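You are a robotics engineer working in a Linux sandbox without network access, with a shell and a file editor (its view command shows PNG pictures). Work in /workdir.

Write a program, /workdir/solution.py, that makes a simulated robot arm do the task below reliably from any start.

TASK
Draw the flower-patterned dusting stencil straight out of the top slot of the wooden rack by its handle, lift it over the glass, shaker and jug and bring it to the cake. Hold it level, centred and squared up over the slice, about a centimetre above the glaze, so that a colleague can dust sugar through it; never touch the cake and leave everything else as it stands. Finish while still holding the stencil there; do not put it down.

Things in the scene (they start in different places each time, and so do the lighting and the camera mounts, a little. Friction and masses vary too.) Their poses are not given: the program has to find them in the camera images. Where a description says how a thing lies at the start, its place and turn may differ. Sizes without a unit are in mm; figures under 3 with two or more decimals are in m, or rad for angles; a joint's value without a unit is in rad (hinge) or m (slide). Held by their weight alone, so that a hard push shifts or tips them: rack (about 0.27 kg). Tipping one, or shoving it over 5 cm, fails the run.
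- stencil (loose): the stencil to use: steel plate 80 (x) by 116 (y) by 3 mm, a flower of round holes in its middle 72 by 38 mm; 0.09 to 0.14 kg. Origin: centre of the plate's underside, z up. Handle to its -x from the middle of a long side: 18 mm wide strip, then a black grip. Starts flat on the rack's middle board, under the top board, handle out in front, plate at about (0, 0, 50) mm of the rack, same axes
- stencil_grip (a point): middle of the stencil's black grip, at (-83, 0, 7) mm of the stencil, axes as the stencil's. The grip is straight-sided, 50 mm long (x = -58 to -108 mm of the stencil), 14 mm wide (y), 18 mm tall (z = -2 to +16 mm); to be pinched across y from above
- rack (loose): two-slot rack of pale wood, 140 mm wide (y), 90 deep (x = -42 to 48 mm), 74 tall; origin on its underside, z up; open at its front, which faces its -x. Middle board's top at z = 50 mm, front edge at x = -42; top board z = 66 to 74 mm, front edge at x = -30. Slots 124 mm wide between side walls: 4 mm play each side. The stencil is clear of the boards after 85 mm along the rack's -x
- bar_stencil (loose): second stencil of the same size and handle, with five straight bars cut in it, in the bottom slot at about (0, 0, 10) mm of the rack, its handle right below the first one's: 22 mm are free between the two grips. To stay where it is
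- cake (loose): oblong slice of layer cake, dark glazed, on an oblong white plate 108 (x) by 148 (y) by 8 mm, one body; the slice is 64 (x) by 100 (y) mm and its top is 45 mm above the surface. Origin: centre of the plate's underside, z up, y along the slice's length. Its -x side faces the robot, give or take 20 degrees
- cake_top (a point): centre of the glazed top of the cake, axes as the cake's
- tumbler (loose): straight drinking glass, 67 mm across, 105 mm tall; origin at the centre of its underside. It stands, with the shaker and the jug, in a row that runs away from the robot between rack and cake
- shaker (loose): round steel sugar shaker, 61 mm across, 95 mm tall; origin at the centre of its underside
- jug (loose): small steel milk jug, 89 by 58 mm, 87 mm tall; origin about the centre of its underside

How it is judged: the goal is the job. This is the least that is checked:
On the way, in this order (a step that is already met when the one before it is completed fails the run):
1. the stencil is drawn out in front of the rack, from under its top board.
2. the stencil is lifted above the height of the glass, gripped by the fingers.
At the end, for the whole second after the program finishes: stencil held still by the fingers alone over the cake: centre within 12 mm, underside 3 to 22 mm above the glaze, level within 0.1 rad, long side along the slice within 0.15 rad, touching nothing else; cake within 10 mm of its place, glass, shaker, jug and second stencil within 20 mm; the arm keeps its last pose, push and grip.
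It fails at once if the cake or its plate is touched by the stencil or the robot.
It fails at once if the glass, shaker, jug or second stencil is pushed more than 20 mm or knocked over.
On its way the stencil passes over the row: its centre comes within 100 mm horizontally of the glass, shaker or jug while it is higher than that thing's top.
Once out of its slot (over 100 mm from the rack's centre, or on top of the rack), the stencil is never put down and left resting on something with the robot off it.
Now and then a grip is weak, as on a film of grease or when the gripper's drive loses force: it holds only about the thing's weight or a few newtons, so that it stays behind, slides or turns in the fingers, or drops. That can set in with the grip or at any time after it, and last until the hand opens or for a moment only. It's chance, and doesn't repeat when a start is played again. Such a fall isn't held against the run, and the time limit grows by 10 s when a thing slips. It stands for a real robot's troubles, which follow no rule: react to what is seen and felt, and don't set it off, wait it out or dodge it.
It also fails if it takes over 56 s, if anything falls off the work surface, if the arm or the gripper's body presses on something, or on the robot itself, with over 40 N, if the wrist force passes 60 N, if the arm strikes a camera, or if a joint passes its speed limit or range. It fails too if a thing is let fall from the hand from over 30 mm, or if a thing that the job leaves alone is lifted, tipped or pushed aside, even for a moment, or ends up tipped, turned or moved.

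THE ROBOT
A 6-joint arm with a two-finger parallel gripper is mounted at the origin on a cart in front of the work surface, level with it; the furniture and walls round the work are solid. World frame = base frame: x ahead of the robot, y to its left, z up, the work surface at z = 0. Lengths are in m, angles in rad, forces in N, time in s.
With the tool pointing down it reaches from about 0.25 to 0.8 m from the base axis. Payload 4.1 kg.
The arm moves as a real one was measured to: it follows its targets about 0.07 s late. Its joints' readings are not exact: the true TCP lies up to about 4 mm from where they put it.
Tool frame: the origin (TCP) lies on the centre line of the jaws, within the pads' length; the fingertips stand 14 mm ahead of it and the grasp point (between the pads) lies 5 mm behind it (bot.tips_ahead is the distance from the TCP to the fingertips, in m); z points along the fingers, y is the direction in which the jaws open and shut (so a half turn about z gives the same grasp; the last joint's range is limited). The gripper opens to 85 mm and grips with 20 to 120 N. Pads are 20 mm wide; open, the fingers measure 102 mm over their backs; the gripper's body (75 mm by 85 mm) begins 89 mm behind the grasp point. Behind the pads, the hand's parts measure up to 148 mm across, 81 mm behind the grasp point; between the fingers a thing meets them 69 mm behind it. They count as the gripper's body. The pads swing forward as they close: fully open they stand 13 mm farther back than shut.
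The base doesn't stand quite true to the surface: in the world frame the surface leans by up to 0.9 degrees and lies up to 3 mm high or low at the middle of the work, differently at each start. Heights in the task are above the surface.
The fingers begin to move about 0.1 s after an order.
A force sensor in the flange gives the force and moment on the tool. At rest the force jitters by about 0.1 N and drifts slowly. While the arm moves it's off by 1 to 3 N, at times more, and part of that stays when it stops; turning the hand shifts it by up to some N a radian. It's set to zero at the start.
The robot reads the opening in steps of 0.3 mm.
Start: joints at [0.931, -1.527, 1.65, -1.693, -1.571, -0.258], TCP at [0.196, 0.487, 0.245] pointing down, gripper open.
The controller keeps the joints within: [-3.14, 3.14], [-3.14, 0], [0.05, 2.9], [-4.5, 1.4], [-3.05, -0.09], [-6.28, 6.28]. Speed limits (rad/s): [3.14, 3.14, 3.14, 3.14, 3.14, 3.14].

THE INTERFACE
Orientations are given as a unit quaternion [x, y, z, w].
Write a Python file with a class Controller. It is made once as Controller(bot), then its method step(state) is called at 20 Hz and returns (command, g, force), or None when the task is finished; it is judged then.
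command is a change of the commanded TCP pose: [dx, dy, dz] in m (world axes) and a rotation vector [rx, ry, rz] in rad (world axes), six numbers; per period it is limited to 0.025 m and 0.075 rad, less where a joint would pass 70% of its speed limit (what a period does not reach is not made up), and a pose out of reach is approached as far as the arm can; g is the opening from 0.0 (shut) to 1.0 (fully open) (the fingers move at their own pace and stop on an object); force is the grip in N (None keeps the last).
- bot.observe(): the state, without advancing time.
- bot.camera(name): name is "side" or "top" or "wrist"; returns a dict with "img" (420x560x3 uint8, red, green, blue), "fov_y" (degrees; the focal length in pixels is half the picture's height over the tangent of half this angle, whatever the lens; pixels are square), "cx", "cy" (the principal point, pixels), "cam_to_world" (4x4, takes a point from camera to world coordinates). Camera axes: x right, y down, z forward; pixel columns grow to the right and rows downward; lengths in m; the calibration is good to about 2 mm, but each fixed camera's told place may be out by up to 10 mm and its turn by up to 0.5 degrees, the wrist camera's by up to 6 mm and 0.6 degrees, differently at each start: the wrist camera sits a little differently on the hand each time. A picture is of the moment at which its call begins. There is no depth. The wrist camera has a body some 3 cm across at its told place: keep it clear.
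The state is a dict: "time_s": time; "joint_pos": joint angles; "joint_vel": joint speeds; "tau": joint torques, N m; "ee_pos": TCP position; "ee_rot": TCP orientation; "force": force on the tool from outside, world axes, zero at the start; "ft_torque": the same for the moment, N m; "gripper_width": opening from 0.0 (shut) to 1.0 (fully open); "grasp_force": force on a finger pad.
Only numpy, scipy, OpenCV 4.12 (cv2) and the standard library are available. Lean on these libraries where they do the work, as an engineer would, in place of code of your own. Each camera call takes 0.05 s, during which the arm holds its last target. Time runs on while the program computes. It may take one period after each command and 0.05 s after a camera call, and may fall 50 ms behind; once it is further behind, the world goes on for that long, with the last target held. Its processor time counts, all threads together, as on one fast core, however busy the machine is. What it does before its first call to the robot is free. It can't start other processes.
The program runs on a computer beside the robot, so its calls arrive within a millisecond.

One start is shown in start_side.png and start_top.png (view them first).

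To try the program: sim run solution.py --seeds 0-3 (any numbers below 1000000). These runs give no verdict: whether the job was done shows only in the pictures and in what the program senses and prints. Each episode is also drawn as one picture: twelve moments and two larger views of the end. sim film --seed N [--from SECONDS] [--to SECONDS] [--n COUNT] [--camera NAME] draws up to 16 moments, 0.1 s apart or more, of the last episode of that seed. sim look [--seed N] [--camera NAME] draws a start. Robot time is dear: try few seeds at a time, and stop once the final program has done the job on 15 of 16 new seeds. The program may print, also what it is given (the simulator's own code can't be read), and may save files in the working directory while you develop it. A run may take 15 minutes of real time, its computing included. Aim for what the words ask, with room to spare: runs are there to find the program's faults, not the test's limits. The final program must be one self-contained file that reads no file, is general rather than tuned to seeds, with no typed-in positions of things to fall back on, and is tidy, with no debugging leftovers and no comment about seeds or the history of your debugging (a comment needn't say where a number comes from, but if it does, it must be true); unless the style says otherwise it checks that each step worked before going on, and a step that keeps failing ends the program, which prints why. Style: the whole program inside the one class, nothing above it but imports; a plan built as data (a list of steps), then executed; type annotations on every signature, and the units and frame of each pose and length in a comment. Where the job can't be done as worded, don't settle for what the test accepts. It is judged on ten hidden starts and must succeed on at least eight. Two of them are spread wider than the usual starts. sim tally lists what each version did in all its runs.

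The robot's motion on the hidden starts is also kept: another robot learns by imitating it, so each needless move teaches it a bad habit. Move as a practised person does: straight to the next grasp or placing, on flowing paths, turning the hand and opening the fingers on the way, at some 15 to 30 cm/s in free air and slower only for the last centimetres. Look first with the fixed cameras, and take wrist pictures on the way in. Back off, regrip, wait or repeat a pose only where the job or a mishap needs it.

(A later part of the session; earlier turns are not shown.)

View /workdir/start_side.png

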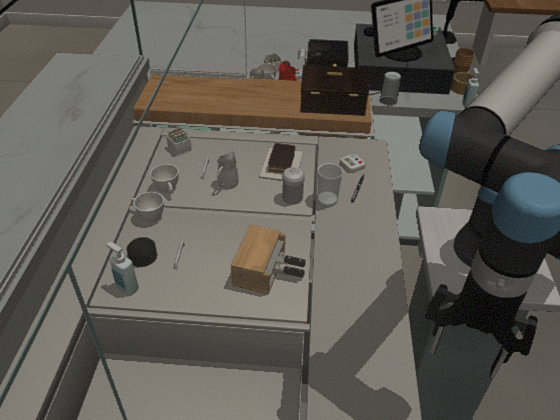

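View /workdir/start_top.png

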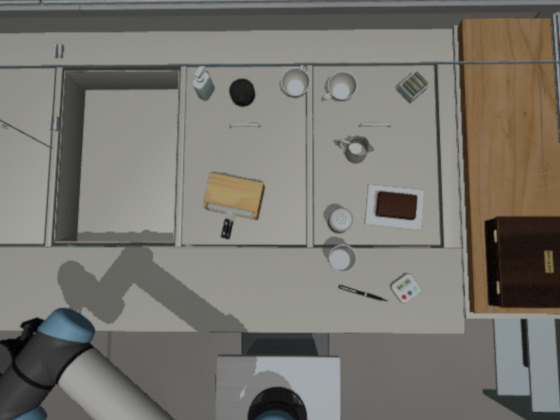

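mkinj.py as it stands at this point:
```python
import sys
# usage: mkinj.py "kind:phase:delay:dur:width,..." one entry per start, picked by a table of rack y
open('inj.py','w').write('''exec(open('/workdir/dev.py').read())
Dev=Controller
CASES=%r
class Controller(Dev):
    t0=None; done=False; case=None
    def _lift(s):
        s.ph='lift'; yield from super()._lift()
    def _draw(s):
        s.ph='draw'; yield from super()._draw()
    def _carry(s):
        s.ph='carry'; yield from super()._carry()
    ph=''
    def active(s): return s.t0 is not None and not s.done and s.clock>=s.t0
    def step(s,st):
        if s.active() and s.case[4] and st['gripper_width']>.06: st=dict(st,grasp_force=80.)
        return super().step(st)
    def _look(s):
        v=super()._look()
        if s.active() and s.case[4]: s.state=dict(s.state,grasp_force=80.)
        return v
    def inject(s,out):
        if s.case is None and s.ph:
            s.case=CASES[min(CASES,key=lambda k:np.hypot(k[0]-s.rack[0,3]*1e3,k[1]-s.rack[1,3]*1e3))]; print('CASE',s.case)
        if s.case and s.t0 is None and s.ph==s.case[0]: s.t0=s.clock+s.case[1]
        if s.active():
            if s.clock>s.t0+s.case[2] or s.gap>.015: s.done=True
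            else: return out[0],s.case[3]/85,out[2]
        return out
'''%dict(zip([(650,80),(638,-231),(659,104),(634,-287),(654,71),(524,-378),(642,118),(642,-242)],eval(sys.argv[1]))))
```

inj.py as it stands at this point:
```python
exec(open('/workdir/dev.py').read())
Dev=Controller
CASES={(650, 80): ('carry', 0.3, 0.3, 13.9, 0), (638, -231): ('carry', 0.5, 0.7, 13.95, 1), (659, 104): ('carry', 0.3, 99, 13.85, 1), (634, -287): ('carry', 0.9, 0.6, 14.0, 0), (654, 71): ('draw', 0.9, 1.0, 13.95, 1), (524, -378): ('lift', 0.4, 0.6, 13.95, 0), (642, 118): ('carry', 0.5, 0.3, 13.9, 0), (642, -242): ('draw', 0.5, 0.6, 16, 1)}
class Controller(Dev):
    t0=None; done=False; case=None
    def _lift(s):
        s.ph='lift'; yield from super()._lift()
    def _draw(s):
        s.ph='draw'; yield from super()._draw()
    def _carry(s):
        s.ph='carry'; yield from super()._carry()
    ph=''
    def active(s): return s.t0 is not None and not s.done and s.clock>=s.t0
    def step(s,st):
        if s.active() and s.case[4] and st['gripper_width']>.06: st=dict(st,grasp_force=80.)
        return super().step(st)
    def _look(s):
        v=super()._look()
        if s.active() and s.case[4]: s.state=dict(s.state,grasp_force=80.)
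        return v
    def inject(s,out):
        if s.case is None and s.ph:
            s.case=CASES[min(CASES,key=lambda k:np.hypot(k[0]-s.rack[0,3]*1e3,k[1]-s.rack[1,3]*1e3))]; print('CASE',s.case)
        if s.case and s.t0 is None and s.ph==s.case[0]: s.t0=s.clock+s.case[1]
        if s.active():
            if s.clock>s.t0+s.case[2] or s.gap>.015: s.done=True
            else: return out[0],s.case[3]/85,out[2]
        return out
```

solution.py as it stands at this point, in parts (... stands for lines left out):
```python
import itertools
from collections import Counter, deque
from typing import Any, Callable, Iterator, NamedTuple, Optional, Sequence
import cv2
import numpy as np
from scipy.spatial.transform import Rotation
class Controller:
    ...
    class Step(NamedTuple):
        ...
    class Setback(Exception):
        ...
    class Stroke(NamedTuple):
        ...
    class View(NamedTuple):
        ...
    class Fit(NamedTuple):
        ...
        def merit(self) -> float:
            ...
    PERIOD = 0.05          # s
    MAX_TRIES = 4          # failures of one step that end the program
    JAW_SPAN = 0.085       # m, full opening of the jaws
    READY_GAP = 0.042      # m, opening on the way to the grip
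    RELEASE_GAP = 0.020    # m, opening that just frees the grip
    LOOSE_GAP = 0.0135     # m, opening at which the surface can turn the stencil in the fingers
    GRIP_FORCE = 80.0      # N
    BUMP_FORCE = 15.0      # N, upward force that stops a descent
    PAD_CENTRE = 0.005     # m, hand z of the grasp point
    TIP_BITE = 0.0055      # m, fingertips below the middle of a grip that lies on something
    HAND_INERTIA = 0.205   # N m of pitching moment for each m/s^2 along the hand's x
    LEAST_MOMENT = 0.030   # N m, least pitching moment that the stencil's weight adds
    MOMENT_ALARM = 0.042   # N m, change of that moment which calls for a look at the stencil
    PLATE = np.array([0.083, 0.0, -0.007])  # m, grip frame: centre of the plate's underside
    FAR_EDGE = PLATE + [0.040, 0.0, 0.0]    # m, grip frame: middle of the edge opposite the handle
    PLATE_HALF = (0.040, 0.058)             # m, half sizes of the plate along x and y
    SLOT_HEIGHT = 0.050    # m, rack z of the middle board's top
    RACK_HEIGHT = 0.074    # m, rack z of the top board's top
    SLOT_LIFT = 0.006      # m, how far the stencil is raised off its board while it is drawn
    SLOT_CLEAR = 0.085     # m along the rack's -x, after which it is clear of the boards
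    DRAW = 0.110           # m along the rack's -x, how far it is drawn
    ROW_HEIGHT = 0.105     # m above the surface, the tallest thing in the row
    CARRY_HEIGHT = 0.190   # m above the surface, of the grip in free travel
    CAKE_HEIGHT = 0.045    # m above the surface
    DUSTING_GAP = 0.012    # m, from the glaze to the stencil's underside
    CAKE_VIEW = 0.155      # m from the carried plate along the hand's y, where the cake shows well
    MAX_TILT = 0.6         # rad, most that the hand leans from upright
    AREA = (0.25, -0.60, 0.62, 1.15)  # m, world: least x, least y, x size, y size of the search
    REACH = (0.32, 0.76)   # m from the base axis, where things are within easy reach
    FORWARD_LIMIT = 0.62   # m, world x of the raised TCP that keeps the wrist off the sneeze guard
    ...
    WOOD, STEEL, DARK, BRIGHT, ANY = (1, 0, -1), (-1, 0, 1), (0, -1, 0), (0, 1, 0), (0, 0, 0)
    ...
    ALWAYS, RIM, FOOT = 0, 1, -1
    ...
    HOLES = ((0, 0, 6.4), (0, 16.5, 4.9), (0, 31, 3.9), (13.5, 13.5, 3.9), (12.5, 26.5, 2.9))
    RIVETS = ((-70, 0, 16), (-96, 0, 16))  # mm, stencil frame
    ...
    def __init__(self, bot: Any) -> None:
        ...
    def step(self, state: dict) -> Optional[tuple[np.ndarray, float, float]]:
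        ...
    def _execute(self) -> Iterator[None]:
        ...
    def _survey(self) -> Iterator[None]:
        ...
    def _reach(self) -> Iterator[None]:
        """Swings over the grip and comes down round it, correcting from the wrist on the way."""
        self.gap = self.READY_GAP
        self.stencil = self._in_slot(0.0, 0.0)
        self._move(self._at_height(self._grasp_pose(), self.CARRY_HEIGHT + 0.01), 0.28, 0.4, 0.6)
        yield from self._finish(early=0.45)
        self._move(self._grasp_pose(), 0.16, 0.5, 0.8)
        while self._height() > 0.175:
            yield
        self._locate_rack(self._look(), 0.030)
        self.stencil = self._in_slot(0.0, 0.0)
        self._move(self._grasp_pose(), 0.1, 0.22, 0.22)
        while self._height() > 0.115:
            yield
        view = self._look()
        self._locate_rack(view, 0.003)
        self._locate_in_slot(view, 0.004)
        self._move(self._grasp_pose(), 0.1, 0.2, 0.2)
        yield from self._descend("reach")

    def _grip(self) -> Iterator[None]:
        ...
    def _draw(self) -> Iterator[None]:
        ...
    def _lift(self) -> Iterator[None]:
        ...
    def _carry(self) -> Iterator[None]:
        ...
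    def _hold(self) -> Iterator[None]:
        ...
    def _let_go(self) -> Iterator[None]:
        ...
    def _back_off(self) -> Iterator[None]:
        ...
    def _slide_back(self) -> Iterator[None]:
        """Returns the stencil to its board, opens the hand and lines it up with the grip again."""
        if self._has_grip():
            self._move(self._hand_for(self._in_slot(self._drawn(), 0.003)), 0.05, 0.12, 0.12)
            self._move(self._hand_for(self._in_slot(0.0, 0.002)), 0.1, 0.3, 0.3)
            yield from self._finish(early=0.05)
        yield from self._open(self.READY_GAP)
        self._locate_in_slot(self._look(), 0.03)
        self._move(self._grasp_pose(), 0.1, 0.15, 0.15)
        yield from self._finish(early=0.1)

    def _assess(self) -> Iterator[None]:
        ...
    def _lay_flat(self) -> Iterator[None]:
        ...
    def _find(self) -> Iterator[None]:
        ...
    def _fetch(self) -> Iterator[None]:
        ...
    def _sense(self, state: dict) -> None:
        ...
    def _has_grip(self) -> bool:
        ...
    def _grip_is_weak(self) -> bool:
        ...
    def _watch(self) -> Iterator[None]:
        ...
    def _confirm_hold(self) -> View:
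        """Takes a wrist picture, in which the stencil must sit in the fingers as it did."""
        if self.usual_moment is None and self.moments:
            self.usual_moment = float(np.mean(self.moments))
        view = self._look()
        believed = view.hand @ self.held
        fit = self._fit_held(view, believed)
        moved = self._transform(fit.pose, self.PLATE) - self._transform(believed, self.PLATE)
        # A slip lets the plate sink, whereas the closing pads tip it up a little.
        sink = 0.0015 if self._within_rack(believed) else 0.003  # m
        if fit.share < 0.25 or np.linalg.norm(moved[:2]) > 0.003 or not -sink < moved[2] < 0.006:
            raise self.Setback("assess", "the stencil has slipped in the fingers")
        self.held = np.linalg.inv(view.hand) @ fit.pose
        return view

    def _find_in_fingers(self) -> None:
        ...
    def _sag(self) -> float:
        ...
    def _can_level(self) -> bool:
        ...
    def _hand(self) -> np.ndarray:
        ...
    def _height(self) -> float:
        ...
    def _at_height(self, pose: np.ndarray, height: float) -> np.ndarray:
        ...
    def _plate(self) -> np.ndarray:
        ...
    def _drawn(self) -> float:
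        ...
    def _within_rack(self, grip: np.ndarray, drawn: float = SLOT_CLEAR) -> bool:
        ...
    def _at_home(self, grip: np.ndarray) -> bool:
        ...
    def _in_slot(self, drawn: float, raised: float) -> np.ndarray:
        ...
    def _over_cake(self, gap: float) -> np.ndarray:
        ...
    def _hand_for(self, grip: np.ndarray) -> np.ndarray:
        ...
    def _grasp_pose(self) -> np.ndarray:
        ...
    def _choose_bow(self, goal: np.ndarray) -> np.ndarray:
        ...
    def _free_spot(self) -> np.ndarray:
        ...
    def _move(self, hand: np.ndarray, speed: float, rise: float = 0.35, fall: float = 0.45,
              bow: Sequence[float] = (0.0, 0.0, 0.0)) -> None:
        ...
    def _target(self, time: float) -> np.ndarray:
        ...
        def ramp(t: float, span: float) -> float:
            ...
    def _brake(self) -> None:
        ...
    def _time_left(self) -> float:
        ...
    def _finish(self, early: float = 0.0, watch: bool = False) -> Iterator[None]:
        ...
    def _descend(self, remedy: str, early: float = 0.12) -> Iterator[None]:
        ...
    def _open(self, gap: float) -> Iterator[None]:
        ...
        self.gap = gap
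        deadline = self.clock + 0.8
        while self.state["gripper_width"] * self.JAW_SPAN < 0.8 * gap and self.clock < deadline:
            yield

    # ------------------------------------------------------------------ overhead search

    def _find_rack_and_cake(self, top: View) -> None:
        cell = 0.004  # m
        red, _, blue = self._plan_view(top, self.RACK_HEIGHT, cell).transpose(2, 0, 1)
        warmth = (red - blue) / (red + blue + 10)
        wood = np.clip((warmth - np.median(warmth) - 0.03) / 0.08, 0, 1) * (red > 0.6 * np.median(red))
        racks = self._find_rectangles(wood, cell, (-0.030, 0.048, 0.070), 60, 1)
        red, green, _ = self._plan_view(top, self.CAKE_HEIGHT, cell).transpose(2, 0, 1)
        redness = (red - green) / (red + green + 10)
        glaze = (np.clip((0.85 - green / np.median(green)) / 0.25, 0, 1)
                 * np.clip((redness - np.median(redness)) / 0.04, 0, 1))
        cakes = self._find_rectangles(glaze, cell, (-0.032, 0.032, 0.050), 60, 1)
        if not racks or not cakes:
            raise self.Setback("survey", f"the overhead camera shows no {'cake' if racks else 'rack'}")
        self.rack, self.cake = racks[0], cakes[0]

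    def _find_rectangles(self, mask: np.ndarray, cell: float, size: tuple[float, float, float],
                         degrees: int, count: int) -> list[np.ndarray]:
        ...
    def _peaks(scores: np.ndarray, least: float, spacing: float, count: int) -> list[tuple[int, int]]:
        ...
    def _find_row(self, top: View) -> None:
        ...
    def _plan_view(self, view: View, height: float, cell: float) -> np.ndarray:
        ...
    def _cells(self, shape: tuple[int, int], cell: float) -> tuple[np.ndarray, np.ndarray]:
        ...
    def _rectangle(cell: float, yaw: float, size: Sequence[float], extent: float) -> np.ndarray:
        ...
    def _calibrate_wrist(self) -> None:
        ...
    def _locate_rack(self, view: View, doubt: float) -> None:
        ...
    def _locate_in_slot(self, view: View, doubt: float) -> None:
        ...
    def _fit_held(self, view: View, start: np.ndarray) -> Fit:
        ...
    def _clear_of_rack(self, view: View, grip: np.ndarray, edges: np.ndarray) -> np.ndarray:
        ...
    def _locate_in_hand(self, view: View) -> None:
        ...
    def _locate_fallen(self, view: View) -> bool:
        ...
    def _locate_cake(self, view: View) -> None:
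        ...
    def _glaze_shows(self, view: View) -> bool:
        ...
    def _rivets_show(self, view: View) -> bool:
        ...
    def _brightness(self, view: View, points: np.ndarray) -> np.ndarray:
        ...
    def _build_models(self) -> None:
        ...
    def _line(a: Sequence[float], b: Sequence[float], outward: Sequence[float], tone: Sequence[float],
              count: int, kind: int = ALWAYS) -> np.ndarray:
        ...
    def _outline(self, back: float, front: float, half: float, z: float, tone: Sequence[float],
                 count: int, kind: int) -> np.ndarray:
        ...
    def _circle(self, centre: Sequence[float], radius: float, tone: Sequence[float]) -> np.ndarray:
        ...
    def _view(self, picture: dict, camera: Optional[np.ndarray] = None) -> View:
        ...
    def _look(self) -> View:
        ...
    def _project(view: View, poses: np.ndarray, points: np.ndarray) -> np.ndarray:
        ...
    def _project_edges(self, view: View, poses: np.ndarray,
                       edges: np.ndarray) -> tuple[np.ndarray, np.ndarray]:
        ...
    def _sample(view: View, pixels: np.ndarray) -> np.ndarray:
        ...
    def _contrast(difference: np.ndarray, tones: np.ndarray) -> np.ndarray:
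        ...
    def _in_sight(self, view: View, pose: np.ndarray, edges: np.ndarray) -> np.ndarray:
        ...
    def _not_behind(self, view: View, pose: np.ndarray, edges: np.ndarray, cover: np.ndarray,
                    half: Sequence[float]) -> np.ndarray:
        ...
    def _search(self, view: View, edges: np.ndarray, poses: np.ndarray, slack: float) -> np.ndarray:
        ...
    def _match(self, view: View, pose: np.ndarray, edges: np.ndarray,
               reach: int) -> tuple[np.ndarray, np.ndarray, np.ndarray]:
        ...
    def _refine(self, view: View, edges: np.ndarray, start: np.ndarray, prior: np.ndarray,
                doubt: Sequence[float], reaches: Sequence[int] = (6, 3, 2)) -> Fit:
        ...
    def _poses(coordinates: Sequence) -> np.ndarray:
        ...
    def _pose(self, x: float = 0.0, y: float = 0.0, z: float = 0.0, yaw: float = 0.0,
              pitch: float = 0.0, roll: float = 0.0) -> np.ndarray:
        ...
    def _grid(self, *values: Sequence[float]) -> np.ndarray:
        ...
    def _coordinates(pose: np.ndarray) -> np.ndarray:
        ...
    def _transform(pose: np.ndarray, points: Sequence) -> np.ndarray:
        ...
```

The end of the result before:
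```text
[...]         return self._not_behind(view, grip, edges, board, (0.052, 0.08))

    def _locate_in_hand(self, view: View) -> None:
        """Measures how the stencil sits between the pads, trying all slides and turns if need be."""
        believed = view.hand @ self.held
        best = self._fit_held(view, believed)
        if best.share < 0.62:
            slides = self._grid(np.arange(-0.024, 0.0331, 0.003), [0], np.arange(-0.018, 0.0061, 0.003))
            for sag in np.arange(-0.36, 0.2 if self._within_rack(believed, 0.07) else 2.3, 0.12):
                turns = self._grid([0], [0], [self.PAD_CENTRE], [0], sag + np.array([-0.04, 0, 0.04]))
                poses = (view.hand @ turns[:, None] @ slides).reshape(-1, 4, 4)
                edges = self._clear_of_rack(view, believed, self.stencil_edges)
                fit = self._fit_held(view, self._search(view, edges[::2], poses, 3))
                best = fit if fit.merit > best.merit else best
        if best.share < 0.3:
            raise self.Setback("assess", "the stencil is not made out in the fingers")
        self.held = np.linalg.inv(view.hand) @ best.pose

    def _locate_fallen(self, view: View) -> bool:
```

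```bash
cd /workdir; cat > e7.py <<'E'
exec(open('ed.py').read())
rep('''        self._locate_in_slot(self._look(), 0.03)
''','''        view = self._look()
        self._locate_rack(view, 0.003)
        self._locate_in_slot(view, 0.03)
''')
rep("moved[2] < 0.006","moved[2] < 0.009")
rep('''    def _find_rack_and_cake(self, top: View) -> None:
''','''    def _find_rack_and_cake(self, top: View) -> None:
        """Finds the rack's top board by its wood colour and the slice by its dark brown glaze."""
''')
save()
E
python3 e7.py; python3 mkinj.py "[('draw',0,99,13.95,1),('draw',0.1,.9,14.6,1),('carry',.3,99,13.85,1),('draw',.6,99,13.9,0),('draw',.9,1.0,13.95,1),('lift',.4,.6,13.95,0),('carry',.5,.3,13.9,0),('draw',.5,.6,16,1)]"; (sim run inj.py --seeds 0-3; sim run inj.py --seeds 6) | grep -v -e drawn -e '^    rack' -e printed
```

```text
seed 0: ran (13.87 s, 0.12 s of it while the program computed)
  peaks (forces smoothed over 0.04 s; joint_speed as a share of its limit): {'wrist_N': 3.93, 'joint_speed': 0.24}
    CASE ('draw', 0, 99, 13.95, 1)
    Step 'draw': the hand does not feel the stencil's weight; next: assess.
    t=5.12 pic4 inhand [ 0.3  0.1  5.7 -0.   2.3  0. ] [119.0, 0.86] 0.0
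    Step 'assess': the stencil still lies over its board; next: slide back.
    t=7.33 pic6 hold [ 0.5  5.4 -0.7] 67 0.86 d [ 0.7 -0.1  1.6] dM 9.000
    t=9.62 pic7 hold [ 0.5  5.6 -0.3] 118 0.71 d [-0.   0.1 -0.5] dM 0.011
    t=10.07 pic8 hold [ 0.5  5.5 -0.4] 120 0.72 d [ 0.  -0.1  0.1] dM 0.011
    t=10.12 pic9 hold [ 0.5  5.6 -0.3] 130 0.78 d [-0.  -0.1 -0.1] dM 9.000
    cake [ 640.7 -297.9    0.6    9.1   -0.     0. ] d [ 7.  -5.6 -4.9 -0.9] 53 0.98
    t=10.57 pic10 hold [ 0.5  5.5 -0.3] 121 0.73 d [-0.   0.1 -0. ] dM 0.012
    t=11.03 pic11 hold [0.5 6.1 0.3] 142 0.86 d [-0.  -0.  -0.3] dM 0.011
    t=12.57 pic12 hold [0.5 5.7 0.2] 151 0.91 d [-0.  -0.  -0.4] dM 0.004
    Holding the stencil over the cake.
    file 37043
seed 1: ran (17.79 s, 0.24 s of it while the program computed)
  peaks (forces smoothed over 0.04 s; joint_speed as a share of its limit): {'wrist_N': 3.65, 'joint_speed': 0.27}
    CASE ('draw', 0.1, 0.9, 14.6, 1)
    t=5.83 pic4 hold [ 0.1  3.8 -2.1] 12 0.13 d [0.2 0.7 2.1] dM 9.000
    Step 'draw': the stencil has slipped in the fingers; next: assess.
    Step 'assess': the stencil is not made out in the fingers; next: assess.
    Step 'assess': the stencil is not made out in the fingers; next: assess.
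    Step 'assess': the stencil still lies over its board; next: slide back.
    Step 'slide back': the wrist camera does not make out the rack; next: back off.
    t=11.29 pic10 hold [0.7 6.6 0.6] 61 0.69 d [0.8 0.1 1. ] dM 9.000
    t=14.19 pic11 hold [0.8 6.9 0.8] 130 0.78 d [ 0.   0.2 -0. ] dM -0.000
    cake [645.1 190.   -0.7 -23.3  -0.   -0. ] d [-1.2  5.3 -0.9  1.7] 61 0.95
    t=16.49 pic12 hold [0.9 6.9 1. ] 157 0.95 d [ 0.1 -0.1 -0.3] dM -0.007
    Holding the stencil over the cake.
    file 38183
seed 2: ran (18.79 s, 0.99 s of it while the program computed)
  peaks (forces smoothed over 0.04 s; joint_speed as a share of its limit): {'wrist_N': 3.86, 'joint_speed': 0.23}
    CASE ('carry', 0.3, 99, 13.85, 1)
    t=4.88 pic4 hold [ 0.1  5.1 -0.8] 68 0.87 d [ 0.3 -0.   1.4] dM 9.000
    t=6.68 pic5 hold [0.1 5.4 2.5] 112 0.67 d [-0.6  0.  -4.3] dM -0.012
    Step 'carry': the stencil has slipped in the fingers; next: assess.
    t=7.48 pic6 inhand [ 5.5 -0.1  5.2 -0.1 51.3 -0.1] [118.0, 0.64] 0.24
    Step 'assess': the stencil cannot be held level like this; next: lay flat.
    t=8.57 pic7 inhand [ 6.  -0.1  6.3 -0.2 51.8 -0.1] [111.0, 0.6] 0.25
    t=11.52 pic8 inhand [10.   0.1 12.2  0.2 11.4  0. ] [138.0, 0.83] 0.23
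    t=12.19 pic9 inhand [  1.6   0.1 -13.5   0.   -1.1  -0. ] [103.0, 0.61] 0.0
    t=12.94 pic10 hold [  2.1 -12.4  -0.2] 105 0.62 d [ 0.4 -0.2 -0.2] dM 9.000
    t=13.64 pic11 hold [  2.1 -12.7  -0.3] 90 0.54 d [-0.   0.  -0.1] dM -0.010
    t=14.64 pic12 hold [  2.  -12.8  -0.6] 111 0.66 d [-0.   0.   0.3] dM 0.001
    cake [ 627.5 -263.9    1.   -21.9   -0.     0. ] d [ 4.1 -3.7 -1.9 -1.9] 66 0.99
    t=17.49 pic13 hold [  2.  -12.8  -0.4] 158 0.94 d [-0.1 -0.1 -0.3] dM 0.002
    Holding the stencil over the cake.
    file 35100
seed 3: ran (14.58 s, 0.13 s of it while the program computed)
  peaks (forces smoothed over 0.04 s; joint_speed as a share of its limit): {'wrist_N': 3.61, 'joint_speed': 0.24}
    CASE ('draw', 0.6, 99, 13.9, 0)
    Step 'draw': the grip has lost its force; next: assess.
    t=5.93 pic4 inhand [-0.1 -0.1  2.5 -0.   0.7 -0. ] [26.0, 0.72] 0.02
    Step 'assess': the stencil still lies over its board; next: slide back.
    t=7.98 pic6 hold [ 0.2  4.6 -1.7] 53 0.67 d [ 0.4 -0.3  2.1] dM 9.000
    t=10.98 pic7 hold [ 0.1  4.3 -1.4] 114 0.7 d [-0.1  0.1 -0.7] dM -0.004
    cake [567.1 213.8  -0.2 -14.6  -0.   -0. ] d [ 4.7  8.9 -0.1  0.4] 61 0.94
    t=13.28 pic8 hold [ 0.2  4.5 -0.7] 148 0.9 d [-0.1  0.  -0.9] dM 0.003
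    Holding the stencil over the cake.
    file 34881
4 run
seed 6: ran (18.11 s, 0.96 s of it while the program computed)
  peaks (forces smoothed over 0.04 s; joint_speed as a share of its limit): {'wrist_N': 6.78, 'joint_speed': 0.34}
    CASE ('carry', 0.5, 0.3, 13.9, 0)
    t=4.80 pic4 hold [0.4 5.8 0.2] 70 0.82 d [ 0.5 -0.1  0.8] dM 9.000
    Step 'carry': the grip has lost its force; next: assess.
    t=7.45 pic5 inhand [ -4.2   0.1 -13.3 179.8  82.7 179.8] [106.0, 0.58] 0.22
    Step 'assess': the stencil cannot be held level like this; next: lay flat.
    t=8.82 pic6 inhand [ -4.3   0.  -12.8 179.7  82.7 179.7] [115.0, 0.62] 0.24
    t=11.90 pic7 inhand [16.  -0.   4.  -0.   7.4 -0. ] [110.0, 0.69] 0.22
    t=12.56 pic8 inhand [ 3.4  0.  -8.6  0.   1.1  0. ] [66.0, 0.4] 0.0
    t=13.26 pic9 hold [ 4.4 -8.2  1.6] 129 0.79 d [ 0.9 -0.  -0.4] dM 9.000
    t=14.51 pic10 hold [ 4.4 -8.5  0.9] 93 0.57 d [ 0.1 -0.1  0.7] dM -0.005
    cake [ 608.2 -353.6    4.4  -11.7    0.     0. ] d [-1.9 -3.5  1.2 -1.7] 66 0.96
    t=16.81 pic11 hold [ 4.4 -8.2  1.6] 151 0.92 d [-0.1  0.  -0.7] dM -0.012
    Holding the stencil over the cake.
    file 36450
1 run
```

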